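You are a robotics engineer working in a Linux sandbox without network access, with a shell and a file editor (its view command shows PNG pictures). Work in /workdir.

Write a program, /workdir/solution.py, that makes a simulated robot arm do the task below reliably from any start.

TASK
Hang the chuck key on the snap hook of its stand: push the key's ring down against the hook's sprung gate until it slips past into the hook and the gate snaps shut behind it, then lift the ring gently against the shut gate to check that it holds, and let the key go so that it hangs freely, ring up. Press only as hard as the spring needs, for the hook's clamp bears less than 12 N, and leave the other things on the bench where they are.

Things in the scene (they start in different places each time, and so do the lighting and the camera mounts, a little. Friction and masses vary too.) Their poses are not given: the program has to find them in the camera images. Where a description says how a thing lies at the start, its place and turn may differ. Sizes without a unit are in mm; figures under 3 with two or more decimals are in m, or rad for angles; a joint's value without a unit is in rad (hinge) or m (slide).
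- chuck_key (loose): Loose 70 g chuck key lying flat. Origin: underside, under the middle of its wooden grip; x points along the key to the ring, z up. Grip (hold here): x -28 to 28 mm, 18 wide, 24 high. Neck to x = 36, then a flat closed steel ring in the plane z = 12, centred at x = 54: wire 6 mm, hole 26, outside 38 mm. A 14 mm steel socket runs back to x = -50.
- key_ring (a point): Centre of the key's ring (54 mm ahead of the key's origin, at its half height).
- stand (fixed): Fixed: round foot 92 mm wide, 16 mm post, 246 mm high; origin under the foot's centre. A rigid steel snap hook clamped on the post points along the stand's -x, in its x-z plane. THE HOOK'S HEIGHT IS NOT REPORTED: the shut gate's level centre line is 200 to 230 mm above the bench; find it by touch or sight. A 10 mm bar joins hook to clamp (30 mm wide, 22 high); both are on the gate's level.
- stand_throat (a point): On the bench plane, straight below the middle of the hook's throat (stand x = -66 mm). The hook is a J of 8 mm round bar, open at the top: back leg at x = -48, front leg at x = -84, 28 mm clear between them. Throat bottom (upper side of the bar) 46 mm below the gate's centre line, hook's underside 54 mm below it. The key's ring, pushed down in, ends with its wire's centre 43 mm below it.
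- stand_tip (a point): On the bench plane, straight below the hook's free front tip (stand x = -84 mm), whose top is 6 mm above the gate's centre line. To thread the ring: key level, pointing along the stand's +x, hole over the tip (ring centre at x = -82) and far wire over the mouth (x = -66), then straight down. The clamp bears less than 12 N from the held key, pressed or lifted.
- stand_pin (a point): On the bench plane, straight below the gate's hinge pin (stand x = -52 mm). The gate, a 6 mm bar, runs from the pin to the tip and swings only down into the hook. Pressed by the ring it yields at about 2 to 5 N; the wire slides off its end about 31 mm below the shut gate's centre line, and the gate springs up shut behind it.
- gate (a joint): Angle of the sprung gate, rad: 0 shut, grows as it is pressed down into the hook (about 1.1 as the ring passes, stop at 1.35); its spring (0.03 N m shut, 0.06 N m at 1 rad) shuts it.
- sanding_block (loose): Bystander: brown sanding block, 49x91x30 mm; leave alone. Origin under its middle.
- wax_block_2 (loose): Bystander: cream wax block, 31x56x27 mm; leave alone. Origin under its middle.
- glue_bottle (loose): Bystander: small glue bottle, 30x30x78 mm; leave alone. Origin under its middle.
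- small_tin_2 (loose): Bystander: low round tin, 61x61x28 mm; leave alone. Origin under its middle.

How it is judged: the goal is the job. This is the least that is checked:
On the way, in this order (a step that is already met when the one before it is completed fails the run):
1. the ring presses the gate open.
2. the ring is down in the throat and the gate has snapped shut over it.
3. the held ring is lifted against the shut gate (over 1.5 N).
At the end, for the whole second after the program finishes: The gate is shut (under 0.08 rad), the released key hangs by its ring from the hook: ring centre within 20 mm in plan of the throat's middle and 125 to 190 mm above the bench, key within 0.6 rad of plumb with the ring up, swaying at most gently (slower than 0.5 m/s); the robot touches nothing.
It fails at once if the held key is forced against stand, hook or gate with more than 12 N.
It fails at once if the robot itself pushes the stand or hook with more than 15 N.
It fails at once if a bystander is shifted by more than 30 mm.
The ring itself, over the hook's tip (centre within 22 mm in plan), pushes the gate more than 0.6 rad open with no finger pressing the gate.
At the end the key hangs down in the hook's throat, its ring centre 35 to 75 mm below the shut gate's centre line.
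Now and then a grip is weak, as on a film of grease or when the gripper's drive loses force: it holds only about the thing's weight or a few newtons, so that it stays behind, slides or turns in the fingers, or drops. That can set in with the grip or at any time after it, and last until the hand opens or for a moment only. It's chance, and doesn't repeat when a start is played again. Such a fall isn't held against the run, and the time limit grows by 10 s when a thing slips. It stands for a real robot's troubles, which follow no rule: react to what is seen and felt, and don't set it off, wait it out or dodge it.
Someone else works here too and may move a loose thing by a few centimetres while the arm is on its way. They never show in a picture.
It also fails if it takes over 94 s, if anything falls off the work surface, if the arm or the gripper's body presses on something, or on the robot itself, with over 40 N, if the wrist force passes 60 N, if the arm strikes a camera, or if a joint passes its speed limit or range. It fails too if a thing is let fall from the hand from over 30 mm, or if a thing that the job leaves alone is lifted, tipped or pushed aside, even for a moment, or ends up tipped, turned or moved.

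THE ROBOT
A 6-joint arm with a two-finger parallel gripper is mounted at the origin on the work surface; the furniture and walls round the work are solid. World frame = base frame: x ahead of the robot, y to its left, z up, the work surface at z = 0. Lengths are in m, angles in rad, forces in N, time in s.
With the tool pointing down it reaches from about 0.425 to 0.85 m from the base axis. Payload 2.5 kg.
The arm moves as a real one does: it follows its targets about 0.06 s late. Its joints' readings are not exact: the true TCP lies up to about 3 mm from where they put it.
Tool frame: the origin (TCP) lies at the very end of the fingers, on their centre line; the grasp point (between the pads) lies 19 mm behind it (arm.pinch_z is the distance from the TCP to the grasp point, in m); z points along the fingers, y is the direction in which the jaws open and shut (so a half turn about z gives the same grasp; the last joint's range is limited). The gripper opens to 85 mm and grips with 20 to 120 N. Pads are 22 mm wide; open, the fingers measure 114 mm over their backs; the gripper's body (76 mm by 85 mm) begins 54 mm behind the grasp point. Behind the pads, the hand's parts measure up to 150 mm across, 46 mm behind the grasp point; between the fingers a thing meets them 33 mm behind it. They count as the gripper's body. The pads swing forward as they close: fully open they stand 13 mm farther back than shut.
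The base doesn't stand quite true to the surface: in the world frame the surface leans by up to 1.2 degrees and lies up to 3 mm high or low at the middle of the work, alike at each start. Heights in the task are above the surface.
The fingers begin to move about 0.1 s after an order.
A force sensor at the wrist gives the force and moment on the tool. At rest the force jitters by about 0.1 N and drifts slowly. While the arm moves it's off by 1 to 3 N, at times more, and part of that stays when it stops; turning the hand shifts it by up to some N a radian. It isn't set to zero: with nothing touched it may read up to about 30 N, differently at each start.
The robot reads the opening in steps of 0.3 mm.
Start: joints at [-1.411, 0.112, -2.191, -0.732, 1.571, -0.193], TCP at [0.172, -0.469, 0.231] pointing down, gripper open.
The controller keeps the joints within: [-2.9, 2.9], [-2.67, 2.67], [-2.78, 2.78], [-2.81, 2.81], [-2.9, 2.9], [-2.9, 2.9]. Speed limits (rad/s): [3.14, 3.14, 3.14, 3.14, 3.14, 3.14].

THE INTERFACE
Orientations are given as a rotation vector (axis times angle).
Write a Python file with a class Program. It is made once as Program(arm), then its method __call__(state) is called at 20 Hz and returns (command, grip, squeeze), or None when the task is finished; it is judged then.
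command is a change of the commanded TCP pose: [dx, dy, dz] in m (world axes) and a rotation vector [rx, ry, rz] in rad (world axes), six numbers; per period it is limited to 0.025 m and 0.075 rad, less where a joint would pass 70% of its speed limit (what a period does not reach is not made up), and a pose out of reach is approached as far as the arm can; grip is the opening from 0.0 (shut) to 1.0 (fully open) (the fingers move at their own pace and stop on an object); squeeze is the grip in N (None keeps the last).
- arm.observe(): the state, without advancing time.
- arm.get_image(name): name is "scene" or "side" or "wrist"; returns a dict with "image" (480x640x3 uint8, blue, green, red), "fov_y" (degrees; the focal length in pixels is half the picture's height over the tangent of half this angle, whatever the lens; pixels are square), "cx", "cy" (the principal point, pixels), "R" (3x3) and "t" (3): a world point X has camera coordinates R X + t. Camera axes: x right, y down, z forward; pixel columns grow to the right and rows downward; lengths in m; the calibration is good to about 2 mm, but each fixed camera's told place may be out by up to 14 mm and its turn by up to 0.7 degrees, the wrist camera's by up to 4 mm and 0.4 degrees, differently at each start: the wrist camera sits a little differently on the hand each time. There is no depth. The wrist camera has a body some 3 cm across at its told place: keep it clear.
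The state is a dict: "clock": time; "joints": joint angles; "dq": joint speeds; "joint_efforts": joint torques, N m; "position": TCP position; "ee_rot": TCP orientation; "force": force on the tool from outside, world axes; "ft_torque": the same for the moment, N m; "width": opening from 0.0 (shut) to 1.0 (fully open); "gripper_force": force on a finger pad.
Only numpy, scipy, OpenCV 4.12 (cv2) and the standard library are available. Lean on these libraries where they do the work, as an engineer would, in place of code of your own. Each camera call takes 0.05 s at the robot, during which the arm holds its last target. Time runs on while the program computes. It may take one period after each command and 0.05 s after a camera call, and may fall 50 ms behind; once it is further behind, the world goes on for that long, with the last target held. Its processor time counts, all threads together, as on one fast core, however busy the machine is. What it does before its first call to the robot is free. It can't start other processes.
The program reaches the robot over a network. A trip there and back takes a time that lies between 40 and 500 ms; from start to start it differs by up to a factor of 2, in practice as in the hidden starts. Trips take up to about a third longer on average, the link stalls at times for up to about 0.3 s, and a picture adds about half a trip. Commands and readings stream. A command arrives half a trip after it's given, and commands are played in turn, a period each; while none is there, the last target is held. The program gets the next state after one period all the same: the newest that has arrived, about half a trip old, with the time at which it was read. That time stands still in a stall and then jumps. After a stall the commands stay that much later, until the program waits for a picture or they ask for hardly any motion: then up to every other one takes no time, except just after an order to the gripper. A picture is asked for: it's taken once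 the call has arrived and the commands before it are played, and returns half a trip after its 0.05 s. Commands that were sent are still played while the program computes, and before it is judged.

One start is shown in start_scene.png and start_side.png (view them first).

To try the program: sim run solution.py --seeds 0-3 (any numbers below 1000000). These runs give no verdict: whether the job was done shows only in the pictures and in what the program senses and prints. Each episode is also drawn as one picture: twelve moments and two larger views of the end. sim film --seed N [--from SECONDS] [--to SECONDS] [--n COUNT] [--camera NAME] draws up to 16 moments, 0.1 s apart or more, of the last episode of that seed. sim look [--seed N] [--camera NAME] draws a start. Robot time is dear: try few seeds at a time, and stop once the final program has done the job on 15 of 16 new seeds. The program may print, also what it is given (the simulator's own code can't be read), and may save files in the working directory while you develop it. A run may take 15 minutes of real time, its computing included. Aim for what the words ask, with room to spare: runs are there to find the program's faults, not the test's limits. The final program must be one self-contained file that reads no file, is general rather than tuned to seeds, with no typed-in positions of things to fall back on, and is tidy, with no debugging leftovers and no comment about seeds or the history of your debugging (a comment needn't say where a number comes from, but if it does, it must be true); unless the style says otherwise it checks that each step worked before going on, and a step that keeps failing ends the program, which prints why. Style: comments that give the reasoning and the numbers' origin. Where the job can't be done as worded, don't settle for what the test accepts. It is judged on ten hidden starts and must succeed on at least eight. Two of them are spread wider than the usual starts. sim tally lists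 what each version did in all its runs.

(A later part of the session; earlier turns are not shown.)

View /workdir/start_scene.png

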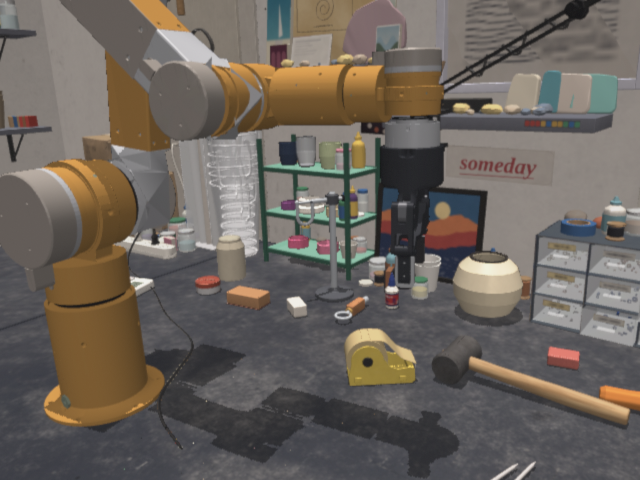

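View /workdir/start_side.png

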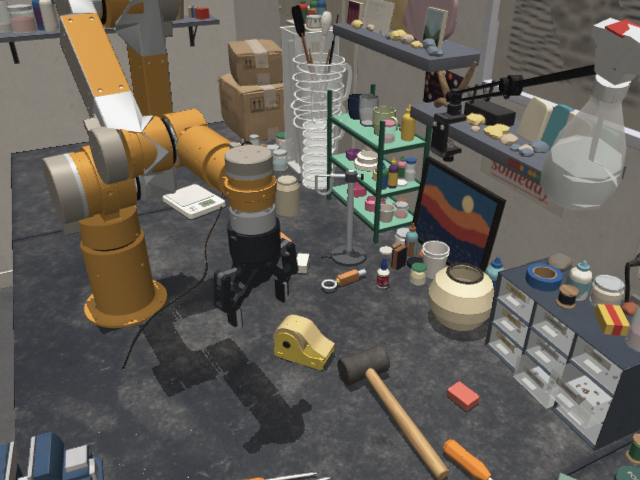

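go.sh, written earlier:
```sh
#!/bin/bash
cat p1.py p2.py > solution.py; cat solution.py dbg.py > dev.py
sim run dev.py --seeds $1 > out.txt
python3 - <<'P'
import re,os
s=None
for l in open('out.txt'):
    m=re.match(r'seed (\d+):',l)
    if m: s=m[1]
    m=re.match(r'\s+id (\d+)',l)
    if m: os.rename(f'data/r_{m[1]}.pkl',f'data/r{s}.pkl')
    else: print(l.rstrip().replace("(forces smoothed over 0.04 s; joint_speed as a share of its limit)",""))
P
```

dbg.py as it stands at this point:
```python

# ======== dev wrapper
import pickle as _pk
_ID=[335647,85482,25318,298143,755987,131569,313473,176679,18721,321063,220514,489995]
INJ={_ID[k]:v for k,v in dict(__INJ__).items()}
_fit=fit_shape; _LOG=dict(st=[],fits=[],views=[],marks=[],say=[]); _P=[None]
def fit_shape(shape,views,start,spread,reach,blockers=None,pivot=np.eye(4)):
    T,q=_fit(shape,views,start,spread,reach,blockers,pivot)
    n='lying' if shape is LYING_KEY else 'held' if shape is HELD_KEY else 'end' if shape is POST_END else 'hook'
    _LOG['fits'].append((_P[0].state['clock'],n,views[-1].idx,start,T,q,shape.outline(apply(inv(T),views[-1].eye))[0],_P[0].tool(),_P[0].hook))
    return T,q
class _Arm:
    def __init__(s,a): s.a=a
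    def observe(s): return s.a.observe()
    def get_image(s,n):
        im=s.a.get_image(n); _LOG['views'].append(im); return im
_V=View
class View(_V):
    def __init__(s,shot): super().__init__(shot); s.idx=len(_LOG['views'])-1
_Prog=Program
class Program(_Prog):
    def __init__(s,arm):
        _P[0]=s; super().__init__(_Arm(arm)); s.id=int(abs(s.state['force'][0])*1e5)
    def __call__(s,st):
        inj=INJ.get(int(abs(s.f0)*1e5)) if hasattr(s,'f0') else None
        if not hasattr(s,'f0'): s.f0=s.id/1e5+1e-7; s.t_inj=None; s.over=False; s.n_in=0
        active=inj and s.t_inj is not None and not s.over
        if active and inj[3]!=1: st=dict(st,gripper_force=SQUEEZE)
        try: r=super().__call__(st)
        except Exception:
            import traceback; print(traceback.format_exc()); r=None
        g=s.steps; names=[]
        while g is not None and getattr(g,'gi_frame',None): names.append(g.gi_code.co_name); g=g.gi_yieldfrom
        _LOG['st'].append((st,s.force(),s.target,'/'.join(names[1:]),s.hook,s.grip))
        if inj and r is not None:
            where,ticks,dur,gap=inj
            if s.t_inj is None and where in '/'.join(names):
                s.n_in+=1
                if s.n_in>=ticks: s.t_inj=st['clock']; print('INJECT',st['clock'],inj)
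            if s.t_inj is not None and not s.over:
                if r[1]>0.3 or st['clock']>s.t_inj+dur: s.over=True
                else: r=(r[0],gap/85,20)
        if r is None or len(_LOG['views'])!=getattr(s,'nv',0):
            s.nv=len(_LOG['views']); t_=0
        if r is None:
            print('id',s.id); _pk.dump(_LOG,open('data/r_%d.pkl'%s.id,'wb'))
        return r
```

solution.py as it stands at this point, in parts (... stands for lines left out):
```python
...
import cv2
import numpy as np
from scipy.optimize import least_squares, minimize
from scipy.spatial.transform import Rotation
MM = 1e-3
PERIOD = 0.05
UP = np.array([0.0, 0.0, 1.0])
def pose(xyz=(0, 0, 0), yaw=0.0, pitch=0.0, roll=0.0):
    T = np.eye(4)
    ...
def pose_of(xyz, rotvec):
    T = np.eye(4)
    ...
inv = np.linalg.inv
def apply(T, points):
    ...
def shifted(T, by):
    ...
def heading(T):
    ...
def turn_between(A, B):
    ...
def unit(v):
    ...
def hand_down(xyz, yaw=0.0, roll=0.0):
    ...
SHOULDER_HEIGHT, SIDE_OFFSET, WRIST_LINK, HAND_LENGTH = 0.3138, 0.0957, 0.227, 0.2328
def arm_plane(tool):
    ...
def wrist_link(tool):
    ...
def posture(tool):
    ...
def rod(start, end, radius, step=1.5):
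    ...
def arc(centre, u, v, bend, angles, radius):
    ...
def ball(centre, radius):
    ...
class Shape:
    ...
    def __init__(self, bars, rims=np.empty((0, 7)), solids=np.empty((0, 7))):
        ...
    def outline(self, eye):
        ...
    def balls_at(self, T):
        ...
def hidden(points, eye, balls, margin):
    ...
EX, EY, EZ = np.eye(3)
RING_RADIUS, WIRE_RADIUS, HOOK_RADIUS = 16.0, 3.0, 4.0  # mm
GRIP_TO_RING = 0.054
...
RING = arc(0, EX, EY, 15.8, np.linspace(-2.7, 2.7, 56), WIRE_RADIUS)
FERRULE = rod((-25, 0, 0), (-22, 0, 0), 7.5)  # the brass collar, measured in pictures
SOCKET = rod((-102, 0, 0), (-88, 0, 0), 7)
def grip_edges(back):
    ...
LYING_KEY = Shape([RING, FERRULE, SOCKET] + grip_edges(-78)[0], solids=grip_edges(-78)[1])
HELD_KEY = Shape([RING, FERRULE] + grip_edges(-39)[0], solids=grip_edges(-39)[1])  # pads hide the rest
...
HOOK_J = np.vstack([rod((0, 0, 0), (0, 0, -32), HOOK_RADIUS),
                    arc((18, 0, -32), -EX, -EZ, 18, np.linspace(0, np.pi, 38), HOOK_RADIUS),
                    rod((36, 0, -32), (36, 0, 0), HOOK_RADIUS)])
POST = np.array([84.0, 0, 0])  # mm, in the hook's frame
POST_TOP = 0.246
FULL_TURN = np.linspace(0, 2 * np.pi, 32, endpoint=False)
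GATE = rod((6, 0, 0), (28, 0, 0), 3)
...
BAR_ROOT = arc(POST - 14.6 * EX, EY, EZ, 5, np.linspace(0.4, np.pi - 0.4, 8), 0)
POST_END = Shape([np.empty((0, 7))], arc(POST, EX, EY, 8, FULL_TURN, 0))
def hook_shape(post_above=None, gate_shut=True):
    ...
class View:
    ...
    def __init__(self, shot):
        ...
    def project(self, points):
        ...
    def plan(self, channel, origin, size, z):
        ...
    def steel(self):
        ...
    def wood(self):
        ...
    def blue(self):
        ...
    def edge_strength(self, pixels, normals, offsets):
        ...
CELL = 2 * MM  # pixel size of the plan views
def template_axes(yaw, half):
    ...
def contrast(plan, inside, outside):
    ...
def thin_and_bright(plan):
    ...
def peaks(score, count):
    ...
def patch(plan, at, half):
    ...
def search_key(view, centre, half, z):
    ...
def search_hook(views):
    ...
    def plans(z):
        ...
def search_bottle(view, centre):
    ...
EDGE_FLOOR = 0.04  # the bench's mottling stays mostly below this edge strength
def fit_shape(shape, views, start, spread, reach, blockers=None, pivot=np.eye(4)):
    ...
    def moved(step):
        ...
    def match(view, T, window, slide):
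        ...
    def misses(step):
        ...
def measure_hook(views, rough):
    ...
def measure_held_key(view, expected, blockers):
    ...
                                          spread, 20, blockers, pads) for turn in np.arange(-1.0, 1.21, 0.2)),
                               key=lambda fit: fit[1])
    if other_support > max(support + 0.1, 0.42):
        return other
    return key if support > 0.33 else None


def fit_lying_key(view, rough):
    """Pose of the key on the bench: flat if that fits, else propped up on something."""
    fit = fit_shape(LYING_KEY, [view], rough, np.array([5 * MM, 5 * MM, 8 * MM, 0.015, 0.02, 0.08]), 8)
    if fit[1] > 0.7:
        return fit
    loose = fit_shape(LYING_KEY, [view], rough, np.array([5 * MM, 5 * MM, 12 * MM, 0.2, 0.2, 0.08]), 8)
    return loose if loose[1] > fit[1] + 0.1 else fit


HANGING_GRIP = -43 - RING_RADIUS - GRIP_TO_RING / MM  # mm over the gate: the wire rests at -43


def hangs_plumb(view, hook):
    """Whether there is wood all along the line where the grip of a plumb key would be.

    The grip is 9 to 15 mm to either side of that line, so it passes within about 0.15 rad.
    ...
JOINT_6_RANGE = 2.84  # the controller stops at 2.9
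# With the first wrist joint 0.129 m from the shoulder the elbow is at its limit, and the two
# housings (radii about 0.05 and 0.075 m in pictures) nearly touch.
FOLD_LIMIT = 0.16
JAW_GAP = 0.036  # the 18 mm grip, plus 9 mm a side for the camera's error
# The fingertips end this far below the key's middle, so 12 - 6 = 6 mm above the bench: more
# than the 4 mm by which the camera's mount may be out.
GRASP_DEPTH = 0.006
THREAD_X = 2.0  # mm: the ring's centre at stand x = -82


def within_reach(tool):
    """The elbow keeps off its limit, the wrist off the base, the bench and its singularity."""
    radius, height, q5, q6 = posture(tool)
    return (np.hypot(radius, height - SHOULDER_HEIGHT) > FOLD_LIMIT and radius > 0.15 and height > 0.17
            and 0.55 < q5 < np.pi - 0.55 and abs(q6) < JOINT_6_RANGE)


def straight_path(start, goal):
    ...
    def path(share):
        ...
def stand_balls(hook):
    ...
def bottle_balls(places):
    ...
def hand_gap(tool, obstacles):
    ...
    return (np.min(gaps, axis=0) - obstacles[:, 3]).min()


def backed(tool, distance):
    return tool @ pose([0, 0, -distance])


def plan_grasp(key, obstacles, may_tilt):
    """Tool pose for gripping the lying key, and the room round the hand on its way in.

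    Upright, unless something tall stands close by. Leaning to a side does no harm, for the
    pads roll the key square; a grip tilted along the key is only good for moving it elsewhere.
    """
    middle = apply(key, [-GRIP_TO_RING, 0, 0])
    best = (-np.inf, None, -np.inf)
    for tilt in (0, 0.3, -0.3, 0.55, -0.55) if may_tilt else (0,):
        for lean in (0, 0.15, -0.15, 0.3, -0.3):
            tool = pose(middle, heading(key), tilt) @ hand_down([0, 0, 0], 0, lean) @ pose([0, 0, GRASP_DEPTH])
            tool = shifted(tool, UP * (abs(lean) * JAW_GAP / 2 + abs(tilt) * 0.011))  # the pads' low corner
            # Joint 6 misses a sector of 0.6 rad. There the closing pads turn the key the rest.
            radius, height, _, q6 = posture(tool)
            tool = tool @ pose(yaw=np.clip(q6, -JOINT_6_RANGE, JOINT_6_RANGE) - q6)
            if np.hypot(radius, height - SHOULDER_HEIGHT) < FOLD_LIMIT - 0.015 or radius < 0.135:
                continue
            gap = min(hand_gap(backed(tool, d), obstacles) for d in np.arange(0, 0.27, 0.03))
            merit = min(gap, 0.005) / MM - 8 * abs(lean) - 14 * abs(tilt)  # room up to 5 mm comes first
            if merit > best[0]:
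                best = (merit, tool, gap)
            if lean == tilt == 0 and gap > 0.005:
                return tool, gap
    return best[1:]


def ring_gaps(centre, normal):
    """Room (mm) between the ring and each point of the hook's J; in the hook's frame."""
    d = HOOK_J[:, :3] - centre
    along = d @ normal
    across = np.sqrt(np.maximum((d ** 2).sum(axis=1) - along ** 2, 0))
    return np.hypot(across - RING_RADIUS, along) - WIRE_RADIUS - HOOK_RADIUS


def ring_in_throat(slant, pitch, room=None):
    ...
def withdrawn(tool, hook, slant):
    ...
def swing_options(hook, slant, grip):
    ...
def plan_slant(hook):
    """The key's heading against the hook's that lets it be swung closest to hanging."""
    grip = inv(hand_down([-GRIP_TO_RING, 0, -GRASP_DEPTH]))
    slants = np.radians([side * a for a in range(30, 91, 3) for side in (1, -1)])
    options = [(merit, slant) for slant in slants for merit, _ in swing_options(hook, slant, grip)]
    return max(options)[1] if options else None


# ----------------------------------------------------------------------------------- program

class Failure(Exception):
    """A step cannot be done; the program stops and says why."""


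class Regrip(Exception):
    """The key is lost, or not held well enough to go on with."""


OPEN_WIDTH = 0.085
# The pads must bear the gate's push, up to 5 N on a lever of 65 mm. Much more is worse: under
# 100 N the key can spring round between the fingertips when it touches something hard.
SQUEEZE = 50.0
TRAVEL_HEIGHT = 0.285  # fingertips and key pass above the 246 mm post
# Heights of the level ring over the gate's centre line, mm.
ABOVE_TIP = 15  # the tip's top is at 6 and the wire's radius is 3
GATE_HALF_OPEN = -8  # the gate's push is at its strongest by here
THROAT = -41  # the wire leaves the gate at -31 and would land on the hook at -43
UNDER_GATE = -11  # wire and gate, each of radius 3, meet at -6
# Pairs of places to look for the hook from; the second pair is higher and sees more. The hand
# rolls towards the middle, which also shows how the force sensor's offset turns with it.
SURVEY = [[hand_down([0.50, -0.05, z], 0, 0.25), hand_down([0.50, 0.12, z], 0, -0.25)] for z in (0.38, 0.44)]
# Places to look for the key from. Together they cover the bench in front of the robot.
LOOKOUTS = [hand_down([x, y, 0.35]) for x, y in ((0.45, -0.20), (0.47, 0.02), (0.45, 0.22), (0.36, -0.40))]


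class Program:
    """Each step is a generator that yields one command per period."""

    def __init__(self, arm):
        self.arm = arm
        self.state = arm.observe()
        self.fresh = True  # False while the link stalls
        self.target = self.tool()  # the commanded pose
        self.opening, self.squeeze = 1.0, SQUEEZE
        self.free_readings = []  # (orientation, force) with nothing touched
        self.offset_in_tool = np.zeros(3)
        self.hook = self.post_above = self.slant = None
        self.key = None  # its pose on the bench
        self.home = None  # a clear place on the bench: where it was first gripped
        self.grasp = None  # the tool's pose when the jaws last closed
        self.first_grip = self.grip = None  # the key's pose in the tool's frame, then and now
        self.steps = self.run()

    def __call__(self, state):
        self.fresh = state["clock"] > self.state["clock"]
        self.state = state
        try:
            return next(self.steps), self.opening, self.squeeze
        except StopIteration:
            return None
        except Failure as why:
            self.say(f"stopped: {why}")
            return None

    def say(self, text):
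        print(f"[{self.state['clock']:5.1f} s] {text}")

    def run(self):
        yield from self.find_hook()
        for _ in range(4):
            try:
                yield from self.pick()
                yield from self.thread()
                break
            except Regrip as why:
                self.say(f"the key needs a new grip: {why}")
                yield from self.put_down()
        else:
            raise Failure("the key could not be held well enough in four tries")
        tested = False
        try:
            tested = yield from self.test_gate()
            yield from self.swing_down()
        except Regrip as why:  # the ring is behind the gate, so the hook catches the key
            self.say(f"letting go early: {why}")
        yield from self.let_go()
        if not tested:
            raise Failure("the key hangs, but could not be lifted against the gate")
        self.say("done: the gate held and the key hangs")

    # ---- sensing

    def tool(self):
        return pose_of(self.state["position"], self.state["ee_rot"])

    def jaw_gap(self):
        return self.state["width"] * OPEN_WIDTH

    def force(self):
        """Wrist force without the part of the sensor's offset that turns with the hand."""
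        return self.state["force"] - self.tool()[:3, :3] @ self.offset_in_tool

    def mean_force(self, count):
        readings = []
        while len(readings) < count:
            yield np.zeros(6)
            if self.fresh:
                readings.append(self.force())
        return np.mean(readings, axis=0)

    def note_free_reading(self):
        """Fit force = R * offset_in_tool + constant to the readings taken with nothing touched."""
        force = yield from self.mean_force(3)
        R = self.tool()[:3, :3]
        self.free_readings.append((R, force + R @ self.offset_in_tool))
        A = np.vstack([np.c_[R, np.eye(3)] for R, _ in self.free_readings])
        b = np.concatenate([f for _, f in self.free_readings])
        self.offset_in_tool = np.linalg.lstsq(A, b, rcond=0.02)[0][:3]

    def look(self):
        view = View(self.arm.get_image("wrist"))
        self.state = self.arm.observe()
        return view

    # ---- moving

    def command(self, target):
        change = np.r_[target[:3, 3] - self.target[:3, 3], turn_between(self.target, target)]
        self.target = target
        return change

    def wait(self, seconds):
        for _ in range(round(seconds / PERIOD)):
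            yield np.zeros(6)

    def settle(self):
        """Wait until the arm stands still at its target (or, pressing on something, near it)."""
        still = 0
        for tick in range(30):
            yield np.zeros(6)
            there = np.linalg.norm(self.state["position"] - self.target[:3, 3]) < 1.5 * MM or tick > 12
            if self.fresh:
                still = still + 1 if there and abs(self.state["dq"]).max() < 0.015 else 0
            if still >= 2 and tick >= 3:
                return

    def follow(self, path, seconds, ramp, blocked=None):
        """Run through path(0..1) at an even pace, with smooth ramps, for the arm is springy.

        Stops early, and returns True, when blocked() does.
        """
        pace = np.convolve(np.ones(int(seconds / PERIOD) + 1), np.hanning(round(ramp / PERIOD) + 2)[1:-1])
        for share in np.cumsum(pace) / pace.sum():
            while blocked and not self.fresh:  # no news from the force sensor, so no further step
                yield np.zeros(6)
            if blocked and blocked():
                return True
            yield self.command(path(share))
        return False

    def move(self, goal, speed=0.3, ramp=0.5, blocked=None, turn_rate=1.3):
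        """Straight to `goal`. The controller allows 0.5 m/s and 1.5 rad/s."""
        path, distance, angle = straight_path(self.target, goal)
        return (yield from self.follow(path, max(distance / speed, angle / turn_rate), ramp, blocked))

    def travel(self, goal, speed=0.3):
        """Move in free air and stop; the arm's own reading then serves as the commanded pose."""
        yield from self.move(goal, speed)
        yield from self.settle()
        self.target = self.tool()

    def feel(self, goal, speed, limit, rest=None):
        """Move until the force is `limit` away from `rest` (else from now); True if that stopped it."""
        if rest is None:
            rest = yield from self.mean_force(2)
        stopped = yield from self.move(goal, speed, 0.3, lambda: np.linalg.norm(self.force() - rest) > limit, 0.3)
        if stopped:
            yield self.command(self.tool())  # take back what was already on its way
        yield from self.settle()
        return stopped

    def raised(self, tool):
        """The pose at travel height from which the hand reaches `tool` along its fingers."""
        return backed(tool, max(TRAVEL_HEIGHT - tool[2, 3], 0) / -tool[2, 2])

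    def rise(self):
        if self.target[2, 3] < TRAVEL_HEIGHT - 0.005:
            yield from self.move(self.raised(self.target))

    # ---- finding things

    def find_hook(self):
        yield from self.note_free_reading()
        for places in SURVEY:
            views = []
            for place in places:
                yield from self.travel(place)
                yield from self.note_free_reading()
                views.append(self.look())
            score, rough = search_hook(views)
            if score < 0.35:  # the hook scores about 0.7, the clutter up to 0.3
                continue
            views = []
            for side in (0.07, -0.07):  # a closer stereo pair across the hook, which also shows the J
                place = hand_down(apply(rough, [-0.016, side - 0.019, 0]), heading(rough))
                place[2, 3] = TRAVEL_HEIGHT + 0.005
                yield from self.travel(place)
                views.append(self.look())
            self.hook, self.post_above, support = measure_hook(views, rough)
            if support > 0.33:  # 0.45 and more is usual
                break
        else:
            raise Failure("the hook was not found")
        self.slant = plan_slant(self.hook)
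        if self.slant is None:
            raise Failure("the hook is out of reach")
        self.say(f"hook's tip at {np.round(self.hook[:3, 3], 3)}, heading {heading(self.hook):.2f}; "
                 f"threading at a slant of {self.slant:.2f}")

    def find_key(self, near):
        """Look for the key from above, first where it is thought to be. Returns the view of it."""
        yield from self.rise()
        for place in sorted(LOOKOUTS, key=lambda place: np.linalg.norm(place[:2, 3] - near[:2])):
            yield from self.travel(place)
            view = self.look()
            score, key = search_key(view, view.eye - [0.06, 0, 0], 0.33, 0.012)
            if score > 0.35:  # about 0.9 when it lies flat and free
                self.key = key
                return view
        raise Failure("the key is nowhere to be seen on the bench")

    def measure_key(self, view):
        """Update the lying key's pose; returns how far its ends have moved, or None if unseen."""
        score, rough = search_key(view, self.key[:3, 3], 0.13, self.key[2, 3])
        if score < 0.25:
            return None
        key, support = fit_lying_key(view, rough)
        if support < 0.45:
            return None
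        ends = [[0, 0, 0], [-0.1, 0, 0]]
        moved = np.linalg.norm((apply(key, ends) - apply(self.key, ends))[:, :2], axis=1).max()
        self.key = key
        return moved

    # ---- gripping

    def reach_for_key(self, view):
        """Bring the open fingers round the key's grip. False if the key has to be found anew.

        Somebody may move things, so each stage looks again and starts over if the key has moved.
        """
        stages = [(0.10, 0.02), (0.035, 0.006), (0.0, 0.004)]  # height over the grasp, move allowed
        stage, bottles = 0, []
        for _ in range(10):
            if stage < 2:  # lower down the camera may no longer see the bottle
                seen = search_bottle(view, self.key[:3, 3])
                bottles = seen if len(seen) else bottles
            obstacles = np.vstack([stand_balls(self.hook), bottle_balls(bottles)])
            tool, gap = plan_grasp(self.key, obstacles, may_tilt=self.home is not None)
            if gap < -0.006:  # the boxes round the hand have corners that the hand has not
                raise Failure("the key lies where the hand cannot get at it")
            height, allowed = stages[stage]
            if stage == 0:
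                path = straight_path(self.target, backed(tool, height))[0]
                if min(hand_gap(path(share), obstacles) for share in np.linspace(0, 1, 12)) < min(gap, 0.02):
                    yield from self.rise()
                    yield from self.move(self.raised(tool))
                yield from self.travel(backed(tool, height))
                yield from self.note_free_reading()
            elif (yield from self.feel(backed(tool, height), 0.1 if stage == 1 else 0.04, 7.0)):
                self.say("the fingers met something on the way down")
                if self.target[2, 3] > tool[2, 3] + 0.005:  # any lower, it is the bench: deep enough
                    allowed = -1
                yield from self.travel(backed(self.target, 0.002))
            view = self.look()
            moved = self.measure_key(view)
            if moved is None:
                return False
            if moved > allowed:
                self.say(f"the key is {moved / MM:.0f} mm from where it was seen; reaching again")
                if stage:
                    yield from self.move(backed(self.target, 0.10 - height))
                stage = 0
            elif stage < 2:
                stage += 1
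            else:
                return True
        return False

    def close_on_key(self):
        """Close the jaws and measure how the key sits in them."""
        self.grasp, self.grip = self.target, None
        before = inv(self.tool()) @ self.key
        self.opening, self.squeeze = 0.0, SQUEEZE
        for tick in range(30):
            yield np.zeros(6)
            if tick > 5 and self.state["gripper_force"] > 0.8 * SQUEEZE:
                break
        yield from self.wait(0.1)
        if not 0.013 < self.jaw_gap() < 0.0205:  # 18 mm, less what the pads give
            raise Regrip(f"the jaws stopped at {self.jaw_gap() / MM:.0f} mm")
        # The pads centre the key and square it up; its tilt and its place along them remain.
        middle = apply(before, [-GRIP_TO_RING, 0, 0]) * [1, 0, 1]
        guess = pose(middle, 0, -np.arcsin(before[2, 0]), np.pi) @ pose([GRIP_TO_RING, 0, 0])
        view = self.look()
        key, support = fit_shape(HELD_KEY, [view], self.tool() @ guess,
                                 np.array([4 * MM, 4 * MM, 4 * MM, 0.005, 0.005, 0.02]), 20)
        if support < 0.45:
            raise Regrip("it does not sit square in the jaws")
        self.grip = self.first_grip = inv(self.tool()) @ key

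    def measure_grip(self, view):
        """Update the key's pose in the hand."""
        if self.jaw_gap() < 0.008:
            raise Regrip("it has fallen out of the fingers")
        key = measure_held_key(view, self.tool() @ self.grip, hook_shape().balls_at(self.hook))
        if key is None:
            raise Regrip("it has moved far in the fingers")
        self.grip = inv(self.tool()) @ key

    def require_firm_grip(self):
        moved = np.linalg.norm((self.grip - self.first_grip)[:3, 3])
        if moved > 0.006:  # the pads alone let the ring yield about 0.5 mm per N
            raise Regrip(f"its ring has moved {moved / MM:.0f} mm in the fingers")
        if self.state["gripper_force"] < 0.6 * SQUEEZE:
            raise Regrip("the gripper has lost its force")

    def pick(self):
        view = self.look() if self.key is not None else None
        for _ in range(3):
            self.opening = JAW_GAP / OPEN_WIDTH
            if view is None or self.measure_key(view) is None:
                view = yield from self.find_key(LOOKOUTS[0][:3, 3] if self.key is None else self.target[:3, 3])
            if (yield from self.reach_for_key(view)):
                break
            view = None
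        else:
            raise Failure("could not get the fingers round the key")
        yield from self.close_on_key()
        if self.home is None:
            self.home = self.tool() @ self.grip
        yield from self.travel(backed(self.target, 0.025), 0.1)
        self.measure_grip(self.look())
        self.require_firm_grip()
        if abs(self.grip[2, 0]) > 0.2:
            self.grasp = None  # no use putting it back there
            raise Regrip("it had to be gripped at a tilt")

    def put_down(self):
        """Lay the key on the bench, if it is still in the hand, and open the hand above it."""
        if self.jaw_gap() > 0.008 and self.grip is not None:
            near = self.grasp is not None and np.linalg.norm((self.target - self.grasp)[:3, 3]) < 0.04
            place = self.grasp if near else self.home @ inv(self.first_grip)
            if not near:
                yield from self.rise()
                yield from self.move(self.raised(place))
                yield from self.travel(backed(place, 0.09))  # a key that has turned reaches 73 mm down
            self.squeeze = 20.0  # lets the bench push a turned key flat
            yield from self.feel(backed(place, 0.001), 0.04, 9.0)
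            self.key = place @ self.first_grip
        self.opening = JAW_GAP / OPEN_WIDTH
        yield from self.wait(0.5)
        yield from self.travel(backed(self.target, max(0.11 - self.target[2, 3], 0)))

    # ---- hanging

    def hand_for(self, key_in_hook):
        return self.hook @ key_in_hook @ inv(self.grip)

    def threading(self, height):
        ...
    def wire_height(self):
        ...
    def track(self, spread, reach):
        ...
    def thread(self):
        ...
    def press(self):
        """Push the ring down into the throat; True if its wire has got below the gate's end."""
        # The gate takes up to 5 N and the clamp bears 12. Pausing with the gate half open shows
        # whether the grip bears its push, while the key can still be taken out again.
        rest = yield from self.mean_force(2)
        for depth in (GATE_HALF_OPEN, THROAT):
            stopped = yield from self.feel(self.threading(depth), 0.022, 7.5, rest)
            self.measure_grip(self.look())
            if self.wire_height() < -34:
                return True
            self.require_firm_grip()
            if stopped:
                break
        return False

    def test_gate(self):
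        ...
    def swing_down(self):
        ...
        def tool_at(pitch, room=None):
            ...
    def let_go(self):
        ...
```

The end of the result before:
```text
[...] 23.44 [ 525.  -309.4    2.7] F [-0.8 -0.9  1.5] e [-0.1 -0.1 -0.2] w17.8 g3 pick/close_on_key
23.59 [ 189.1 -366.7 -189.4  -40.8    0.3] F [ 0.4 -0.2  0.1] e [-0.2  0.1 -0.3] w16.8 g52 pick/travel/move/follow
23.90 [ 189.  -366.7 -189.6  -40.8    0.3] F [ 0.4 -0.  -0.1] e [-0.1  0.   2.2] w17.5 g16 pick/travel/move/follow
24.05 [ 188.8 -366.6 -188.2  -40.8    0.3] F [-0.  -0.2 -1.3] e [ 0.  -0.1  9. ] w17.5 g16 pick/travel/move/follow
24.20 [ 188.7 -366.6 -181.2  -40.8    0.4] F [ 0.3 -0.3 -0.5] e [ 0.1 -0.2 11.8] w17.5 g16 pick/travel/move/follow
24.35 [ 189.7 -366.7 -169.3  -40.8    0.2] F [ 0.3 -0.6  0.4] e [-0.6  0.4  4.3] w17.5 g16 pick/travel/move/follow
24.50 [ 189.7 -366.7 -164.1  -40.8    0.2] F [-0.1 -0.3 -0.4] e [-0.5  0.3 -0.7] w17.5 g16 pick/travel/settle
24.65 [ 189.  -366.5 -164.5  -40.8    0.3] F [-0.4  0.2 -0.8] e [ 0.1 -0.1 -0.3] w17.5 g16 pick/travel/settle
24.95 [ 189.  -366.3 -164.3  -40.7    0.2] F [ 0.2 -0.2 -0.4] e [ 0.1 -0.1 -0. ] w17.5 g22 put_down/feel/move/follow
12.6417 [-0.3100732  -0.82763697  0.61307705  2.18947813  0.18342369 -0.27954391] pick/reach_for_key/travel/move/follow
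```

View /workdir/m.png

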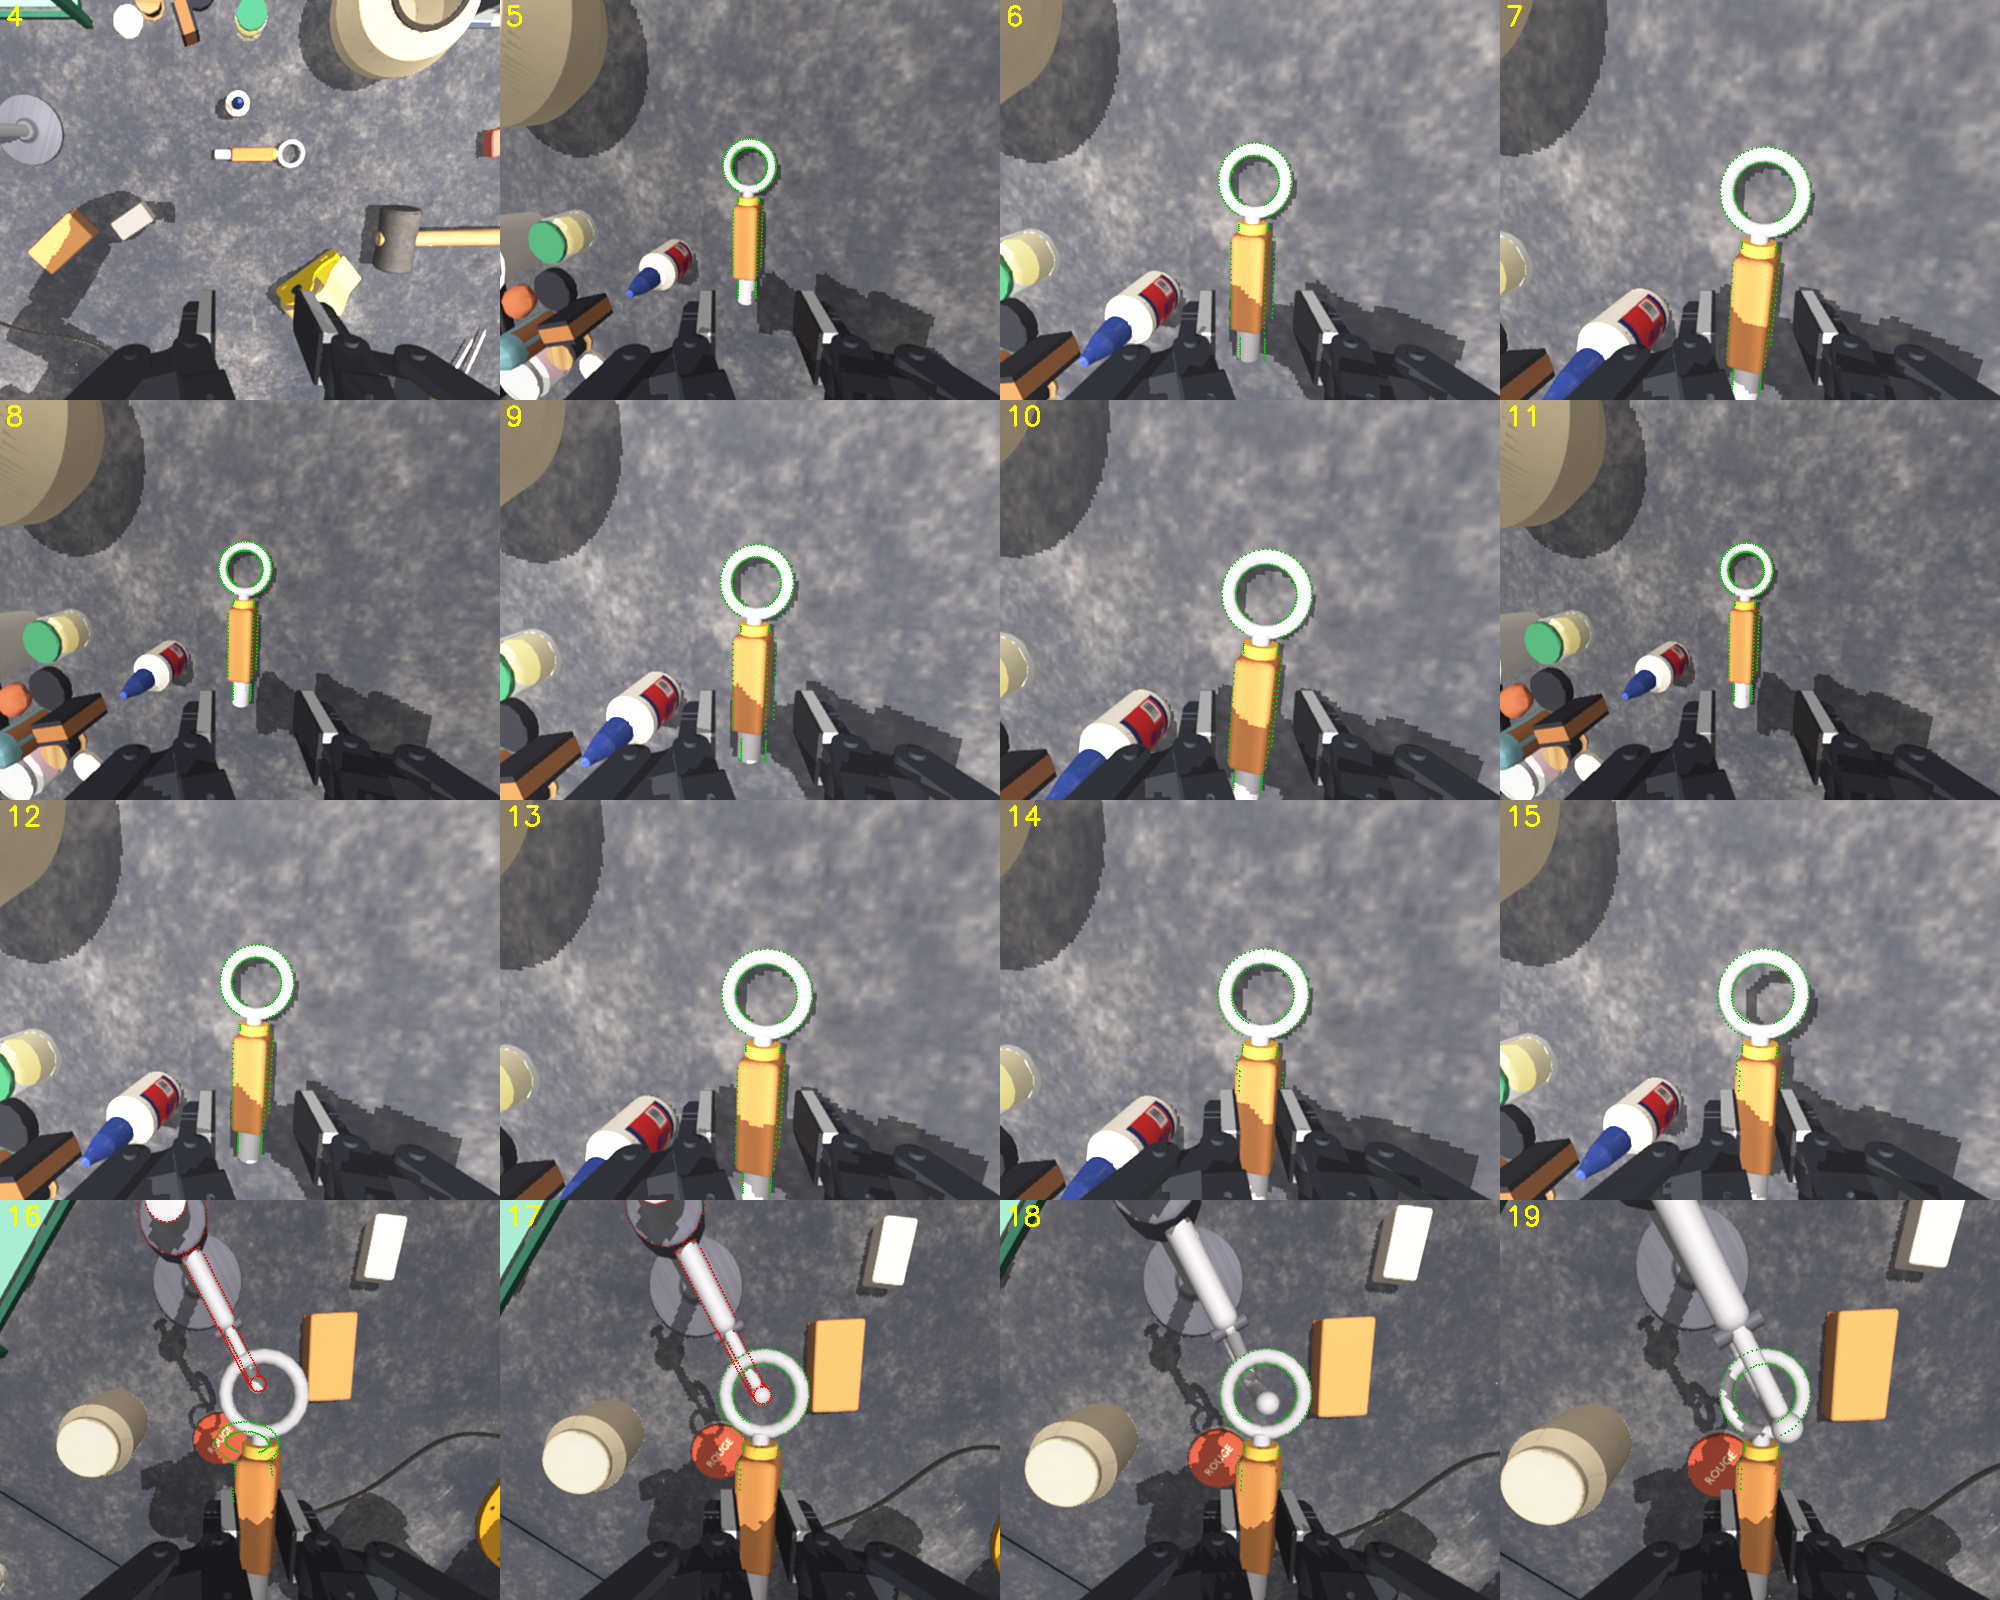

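```bash
cd /workdir; python3 - <<'E'
import pickle,numpy as np
from solution import *
for s in [6,7,9,10,11]+list(range(12,24)):
    D=pickle.load(open(f'data/r{s}.pkl','rb'));L=D['st']
    H=[r for r in L if r[3].split('/')[0] in('thread','test_gate','swing_down')]
    g=np.array([r[0]['gripper_force'] for r in H])
    def pk(n):
        F=np.array([r[1] for r in L if r[3].startswith(n)]);return np.linalg.norm(F-F[0],axis=1).max()
    F=np.array([r[1] for r in L if r[3].startswith('swing_down')]);sw=np.linalg.norm(F[35:]-F[35],axis=1).max()
    P=np.array([posture(pose_of(r[0]['position'],r[0]['ee_rot'])) for r in L])
    q={n:min(f[5] for f in D['fits'] if f[1]==n and (n!='held' or np.linalg.norm((f[3]-f[4])[:3,3])<.003 and f[5]>.3)) for n in('hook','held','lying')}
    hk=[f for f in D['fits'] if f[1]=='hook'][3:]
    print(s,f'grip min {g.min():.0f} press {pk("thread/press"):.1f} test {pk("test_gate"):.1f} swing {sw:.1f} fold {np.hypot(P[:,0],P[:,1]-.3138).min():.3f} rad {P[:,0].min():.3f} h {P[:,1].min():.3f}',{k:round(float(v),2) for k,v in q.items()},'hookstep',np.round([np.linalg.norm((f[3]-f[4])[:3,3])*1e3 for f in hk],1))
E
```

```text
6 grip min 52 press 4.4 test 4.8 swing 1.9 fold 0.185 rad 0.185 h 0.170 {'hook': 0.34, 'held': 0.63, 'lying': 0.8} hookstep [0.3 0.5 0.8 1.6 0.5 0.6]
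7 grip min 51 press 5.1 test 5.0 swing 2.2 fold 0.240 rad 0.198 h 0.165 {'hook': 0.33, 'held': 0.6, 'lying': 0.81} hookstep [0.3 1.6 0.4 0.7 0.6 2. ]
9 grip min 51 press 4.3 test 5.1 swing 1.6 fold 0.178 rad 0.177 h 0.238 {'hook': 0.39, 'held': 0.59, 'lying': 0.78} hookstep [0.8 0.7 2.2 1.5 2.  2.2]
10 grip min 50 press 4.9 test 5.5 swing 2.1 fold 0.200 rad 0.198 h 0.164 {'hook': 0.49, 'held': 0.72, 'lying': 0.88} hookstep [0.2 1.2 1.  2.  1.3 1.3]
11 grip min 50 press 4.2 test 5.2 swing 1.4 fold 0.240 rad 0.198 h 0.170 {'hook': 0.6, 'held': 0.78, 'lying': 0.68} hookstep [1.1 0.8 1.2 0.8 1.2 1.4]
12 grip min 52 press 4.3 test 5.4 swing 2.0 fold 0.253 rad 0.198 h 0.166 {'hook': 0.39, 'held': 0.65, 'lying': 0.87} hookstep [0.2 0.5 1.3 0.3 0.7 0.6]
13 grip min 51 press 4.7 test 5.5 swing 2.3 fold 0.170 rad 0.153 h 0.168 {'hook': 0.47, 'held': 0.72, 'lying': 0.91} hookstep [0.2 0.9 1.8 1.5 1.9 2. ]
14 grip min 51 press 4.7 test 4.7 swing 1.5 fold 0.197 rad 0.185 h 0.198 {'hook': 0.52, 'held': 0.69, 'lying': 0.91} hookstep [0.4 1.1 1.  1.7 1.6 1.7]
15 grip min 51 press 4.3 test 5.0 swing 1.8 fold 0.199 rad 0.172 h 0.239 {'hook': 0.37, 'held': 0.57, 'lying': 0.85} hookstep [0.3 1.2 0.8 0.2 0.2 0.1]
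16 grip min 52 press 4.8 test 4.7 swing 2.1 fold 0.207 rad 0.194 h 0.174 {'hook': 0.38, 'held': 0.57, 'lying': 0.85} hookstep [1.  1.1 0.4 0.4 0.4 0.7]
17 grip min 52 press 4.1 test 4.8 swing 2.6 fold 0.194 rad 0.179 h 0.194 {'hook': 0.42, 'held': 0.68, 'lying': 0.88} hookstep [0.6 0.7 0.9 0.6 1.4 1.4]
18 grip min 52 press 4.4 test 4.4 swing 1.6 fold 0.208 rad 0.144 h 0.240 {'hook': 0.45, 'held': 0.74, 'lying': 0.9} hookstep [1.  0.6 2.  1.5 0.4 0.3]
19 grip min 47 press 5.0 test 3.9 swing 1.6 fold 0.205 rad 0.198 h 0.164 {'hook': 0.45, 'held': 0.64, 'lying': 0.87} hookstep [0.9 0.2 1.  0.5 0.6 0.8]
20 grip min 51 press 4.6 test 4.9 swing 2.3 fold 0.183 rad 0.182 h 0.172 {'hook': 0.51, 'held': 0.67, 'lying': 0.88} hookstep [0.2 0.7 1.4 0.6 0.3 0.5]
21 grip min 45 press 4.6 test 7.2 swing 1.5 fold 0.189 rad 0.150 h 0.181 {'hook': 0.39, 'held': 0.49, 'lying': 0.66} hookstep [0.4 0.8 0.6 0.8 0.4 0.7]
22 grip min 50 press 4.6 test 4.5 swing 2.2 fold 0.181 rad 0.167 h 0.236 {'hook': 0.46, 'held': 0.62, 'lying': 0.89} hookstep [0.6 0.6 1.4 0.7 1.4 0.8]
23 grip min 52 press 4.3 test 5.0 swing 1.6 fold 0.170 rad 0.169 h 0.238 {'hook': 0.61, 'held': 0.62, 'lying': 0.85} hookstep [0.1 0.6 1.4 0.9 0.4 0.5]
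```

```bash
cd /workdir; python3 - <<'E'
s=open('p2.py').read()
def rep(a,b):
    global s
    assert s.count(a)==1,(s.count(a),a)
    s=s.replace(a,b)
def between(a,b,new):
    global s
    i=s.index(a); j=s.index(b,i); s=s[:i]+new+s[j:]
between("def fit_lying_key","HANGING_GRIP =",'''def locate_key(view, centre, half, z):
    """Pose of the key on the bench within `half` of `centre`; None if it is not there."""
    score, rough = search_key(view, centre, half, z)
    if score < 0.25:  # about 0.9 when it lies flat and free
        return None
    spread = np.array([5 * MM, 5 * MM, 8 * MM, 0.015, 0.02, 0.08])
    # The rough heading can be a step out, and the grip's inner edges would then catch the outline.
    key, support = max((fit_shape(LYING_KEY, [view], rough @ pose(yaw=turn), spread, 8) for turn in (-0.05, 0, 0.05)),
                       key=lambda fit: fit[1])
    if support < 0.65:  # after a fall it may lie propped up on something
        spread[2:5] = 12 * MM, 0.2, 0.2
        key, support = max((key, support), fit_shape(LYING_KEY, [view], rough, spread, 8), key=lambda fit: fit[1])
    return key if support > 0.5 else None


''')
rep('''THREAD_X = 2.0  # mm: the ring's centre at stand x = -82
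''','''THREAD_X = 2.0  # mm: the ring's centre at stand x = -82
FURNITURE_X = 0.65  # the shelves along the back of the bench begin here (measured in pictures)
FURNITURE = np.array([[FURNITURE_X + 20, 0, 0.15, 20]])  # a ball so large that it is a wall
''')
between("def plan_grasp","def ring_gaps",'''def plan_grasp(key, obstacles):
    """Tool pose for gripping the lying key, and the room round the hand on its way in.

    Upright, unless something tall stands so close that the hand has to lean away from it.
    """
    middle = apply(key, [-GRIP_TO_RING, 0, 0])
    best = (-np.inf, None, -np.inf)
    for tilt in (0, 0.3, -0.3, 0.55, -0.55):
        for lean in (0, 0.2, -0.2, 0.35, -0.35):
            tool = pose(middle, heading(key), tilt) @ hand_down([0, 0, 0], 0, lean) @ pose([0, 0, GRASP_DEPTH])
            tool = shifted(tool, UP * (abs(lean) * JAW_GAP / 2 + abs(tilt) * 0.011))  # the pads' low corner
            # Joint 6 misses a sector of 0.6 rad. There the closing pads turn the key the rest.
            radius, height, _, q6 = posture(tool)
            tool = tool @ pose(yaw=np.clip(q6, -JOINT_6_RANGE, JOINT_6_RANGE) - q6)
            if np.hypot(radius, height - SHOULDER_HEIGHT) < FOLD_LIMIT - 0.015 or radius < 0.135:
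                continue
            gap = min(hand_gap(backed(tool, d), obstacles) for d in np.arange(0, 0.27, 0.03))
            if lean == tilt == 0 and gap > 0.004:
                return tool, gap
            merit = min(gap, 0.004) / MM - 8 * abs(lean) - 10 * abs(tilt)  # room up to 4 mm comes first
            if merit > best[0]:
                best = (merit, tool, gap)
    return best[1:]


def upright(tool):
    return tool[2, 2] < -np.cos(0.1)


''')
between("    def move(self, goal","    def travel(",'''    def move(self, goal, speed=0.3, ramp=0.5, blocked=None, turn_rate=1.3):
        """Straight to `goal`. The controller allows 0.5 m/s and 1.5 rad/s.

        Tilting is slower: it swings the long wrist link, and with it the whole arm.
        """
        path, distance, angle = straight_path(self.target, goal)
        tilt = np.linalg.norm(goal[:3, 2] - self.target[:3, 2])
        return (yield from self.follow(path, max(distance / speed, angle / turn_rate, tilt / 0.5), ramp, blocked))

''')
between("    def feel(","    def raised(",'''    def feel(self, goal, speed, limit, rest=None, unless=lambda: False):
        """Move until the force is `limit` away from `rest` (else from now); True if stopped early."""
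        if rest is None:
            rest = yield from self.mean_force(2)
        stopped = yield from self.move(goal, speed, 0.3, turn_rate=0.3,
                                       blocked=lambda: np.linalg.norm(self.force() - rest) > limit or unless())
        if stopped:
            yield self.command(self.tool())  # take back what was already on its way
        yield from self.settle()
        return stopped

''')
between("            score, key = search_key(view, view.eye","    # ---- gripping",'''            key = locate_key(view, [FURNITURE_X - 0.24, view.eye[1]], 0.24, 0.012)
            if key is not None:
                self.key = key
                return view
        raise Failure("the key is nowhere to be seen on the bench")

    def measure_key(self, view):
        """Update the lying key's pose; returns how far its ends have moved, or None if unseen."""
        key = locate_key(view, self.key[:3, 3], 0.13, self.key[2, 3])
        if key is None:
            return None
        ends = [[0, 0, 0], [-0.1, 0, 0]]
        moved = np.linalg.norm((apply(key, ends) - apply(self.key, ends))[:, :2], axis=1).max()
        self.key = key
        return moved

''')
rep("np.vstack([stand_balls(self.hook), bottle_balls(bottles)])","np.vstack([stand_balls(self.hook), bottle_balls(bottles), FURNITURE])")
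rep("plan_grasp(self.key, obstacles, may_tilt=self.home is not None)","plan_grasp(self.key, obstacles)")
between("    def close_on_key","    def measure_grip",'''    def close_jaws(self):
        self.grasp = self.target
        self.grip = self.first_grip = inv(self.tool()) @ self.key
        self.opening, self.squeeze = 0.0, SQUEEZE
        for tick in range(30):
            yield np.zeros(6)
            if tick > 5 and self.state["gripper_force"] > 0.8 * SQUEEZE:
                break
        yield from self.wait(0.1)

    def measure_first_grip(self):
        if not 0.013 < self.jaw_gap() < 0.0205:  # 18 mm, less what the pads give
            raise Regrip(f"the jaws stopped at {self.jaw_gap() / MM:.0f} mm")
        # The pads have centred the key and squared it up; its place along them remains.
        middle = apply(self.grip, [-GRIP_TO_RING, 0, 0]) * [1, 0, 1]
        guess = pose(middle, 0, -np.arcsin(self.grip[2, 0]), np.pi) @ pose([GRIP_TO_RING, 0, 0])
        view = self.look()
        key, support = fit_shape(HELD_KEY, [view], self.tool() @ guess,
                                 np.array([4 * MM, 4 * MM, 4 * MM, 0.005, 0.005, 0.02]), 20)
        if support < 0.45:
            raise Regrip("it does not sit square in the jaws")
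        self.grip = self.first_grip = inv(self.tool()) @ key

''')
between("    def require_firm_grip","    # ---- hanging",'''    def grip_is_weak(self):
        return self.state["gripper_force"] < 0.6 * SQUEEZE

    def require_firm_grip(self):
        moved = np.linalg.norm((self.grip - self.first_grip)[:3, 3])
        if moved > 0.006:  # the pads alone let the ring yield about 0.5 mm per N
            raise Regrip(f"its ring has moved {moved / MM:.0f} mm in the fingers")
        if self.grip_is_weak():
            raise Regrip("the gripper has lost its force")

    def pick(self):
        """Grip the key and lift it a little; raises Regrip unless it is then held well."""
        self.opening = JAW_GAP / OPEN_WIDTH
        view = self.look() if self.key is not None else None
        for _ in range(3):
            if view is None or self.measure_key(view) is None:
                view = yield from self.find_key(LOOKOUTS[0][:3, 3] if self.key is None else self.target[:3, 3])
            if (yield from self.reach_for_key(view)):
                break
            view = None
        else:
            raise Failure("could not get the fingers round the key")
        yield from self.close_jaws()
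        if not upright(self.target) or abs(self.key[2, :2]).max() > 0.1:
            # Such a grip is shallow and askew, good only for moving the key to a better place:
            # where it was first gripped, or else 30 mm farther the way the hand leans.
            away = -unit(self.target[:3, 2] * [1, 1, 0])
            self.grasp = (shifted(self.target, 0.03 * away) if self.home is None
                          else self.home @ inv(self.grip))
            yield from self.move(shifted(self.target, UP * 0.006), 0.1)
            raise Regrip("it lies too awkwardly for a good grip and is being moved")
        self.measure_first_grip()
        if self.home is None:
            self.home = self.tool() @ self.grip
        self.require_firm_grip()
        yield from self.travel(backed(self.target, 0.025), 0.1)
        self.measure_grip(self.look())
        self.require_firm_grip()

    def put_down(self):
        """Lay the key on the bench, if it is still in the hand, and open the hand above it."""
        if self.jaw_gap() > 0.008:
            if np.linalg.norm((self.target - self.grasp)[:3, 3]) > 0.04:
                yield from self.rise()
                yield from self.move(self.raised(self.grasp))
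                yield from self.travel(backed(self.grasp, 0.09))  # a key that has turned reaches 73 mm down
                self.squeeze = 20.0  # lets the bench push a turned key flat
            yield from self.feel(shifted(self.grasp, UP * 0.001), 0.04, 9.0)
            self.key = self.grasp @ self.first_grip
        self.opening = JAW_GAP / OPEN_WIDTH
        yield from self.wait(0.5)
        yield from self.travel(backed(self.target, max(0.11 - self.target[2, 3], 0)))

''')
rep("        self.grasp = None  # the tool's pose when the jaws last closed","        self.grasp = None  # the tool's pose for putting the held key down")
rep("0.022, 7.5, rest)","0.022, 7.5, rest, self.grip_is_weak)")
rep('''        for _ in range(4):
            try:
                yield from self.pick()''','''        for _ in range(5):
            try:
                yield from self.pick()''')
rep("in four tries","in five tries")
open('p2.py','w').write(s)
s=open('dbg.py').read()
s=s.replace("""        if r is None or len(_LOG['views'])!=getattr(s,'nv',0):
            s.nv=len(_LOG['views']); t_=0
""","""        if inj and len(_LOG['views'])!=getattr(s,'nv',0):
            s.nv=len(_LOG['views']); _pk.dump(_LOG['views'][-1],open('data/v_%d_%02d.pkl'%(s.id,s.nv-1),'wb'))
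""")
open('dbg.py','w').write(s)
E
python3 - <<'E'
import pickle,numpy as np
for s in [6,7,9,10,11]+list(range(12,24)):
    L=pickle.load(open(f'/workdir/data/r{s}.pkl','rb'))['st'];print(s,round(max(abs(r[0]['joints'][5]) for r in L),2),end='; ')
E
./go.sh 0,2,4,10,21 "{0:('thread/move',30,0.4,24),4:('thread/press',12,99,17.4),10:('test_gate',5,99,17.4)}" | grep -v drawn
```

```text
6 2.04; 7 1.49; 9 2.53; 10 1.47; 11 2.05; 12 2.42; 13 1.8; 14 1.97; 15 1.86; 16 2.35; 17 2.02; 18 1.71; 19 1.77; 20 1.76; 21 1.39; 22 2.34; 23 1.96; seed 0: ran (61.66 s, 1.41 s of it while the program computed)
  peaks : {'wrist_N': 6.84, 'joint_speed': 0.43}
  printed:
    [  8.2 s] hook's tip at [0.509 0.072 0.216], heading 0.17; threading at a slant of 0.68
    INJECT 20.25 ('thread/move', 30, 0.4, 24)
    [ 22.2 s] the key needs a new grip: it has fallen out of the fingers
    [ 25.8 s] the key is 29 mm from where it was seen; reaching again
    [ 45.5 s] lifted the ring with 4.6 N
    [ 55.4 s] letting go 0.57 rad from plumb, the grip 13 mm above where it will hang
    [ 60.3 s] done: the gate held and the key hangs
seed 2: ran (55.02 s, 1.4 s of it while the program computed)
  peaks : {'wrist_N': 7.2, 'joint_speed': 0.42}; upsets: ['chuck_key was moved 19 mm at 10.7 s']
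  printed:
    [  8.1 s] hook's tip at [0.494 0.014 0.202], heading 0.04; threading at a slant of 0.84
    [ 16.1 s] the key needs a new grip: it lies too awkwardly for a good grip and is being moved
    [ 39.3 s] lifted the ring with 5.0 N
    [ 49.0 s] letting go 0.57 rad from plumb, the grip 14 mm above where it will hang
    [ 53.7 s] done: the gate held and the key hangs
seed 4: ran (41.67 s, 0.8 s of it while the program computed)
  peaks : {'wrist_N': 4.42, 'joint_speed': 0.44}
  printed:
    [  8.2 s] hook's tip at [ 0.504 -0.008  0.217], heading 0.03; threading at a slant of 0.73
    INJECT 21.6917 ('thread/press', 12, 99, 17.4)
    [ 30.8 s] lifted the ring with -1.1 N
    [ 31.9 s] letting go early: the gripper has lost its force
    [ 40.3 s] stopped: the key is not seen to hang plumb from the hook
seed 10: ran (45.48 s, 0.93 s of it while the program computed)
  peaks : {'wrist_N': 5.51, 'joint_speed': 0.56}
  printed:
    [  8.0 s] hook's tip at [0.536 0.001 0.216], heading -0.24; threading at a slant of -0.89
    INJECT 25.6833 ('test_gate', 5, 99, 17.4)
    [ 29.2 s] lifted the ring with 4.3 N
    [ 39.0 s] letting go 0.57 rad from plumb, the grip 15 mm above where it will hang
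    [ 44.2 s] done: the gate held and the key hangs
seed 21: ran (55.61 s, 1.17 s of it while the program computed)
  peaks : {'wrist_N': 6.22, 'joint_speed': 0.53}
  printed:
    [  8.2 s] hook's tip at [0.453 0.104 0.211], heading -0.39; threading at a slant of -0.52
    [ 17.2 s] the key needs a new grip: it lies too awkwardly for a good grip and is being moved
    [ 39.9 s] lifted the ring with 4.5 N
    [ 49.6 s] letting go 0.57 rad from plumb, the grip 12 mm above where it will hang
    [ 54.3 s] done: the gate held and the key hangs
5 run
```

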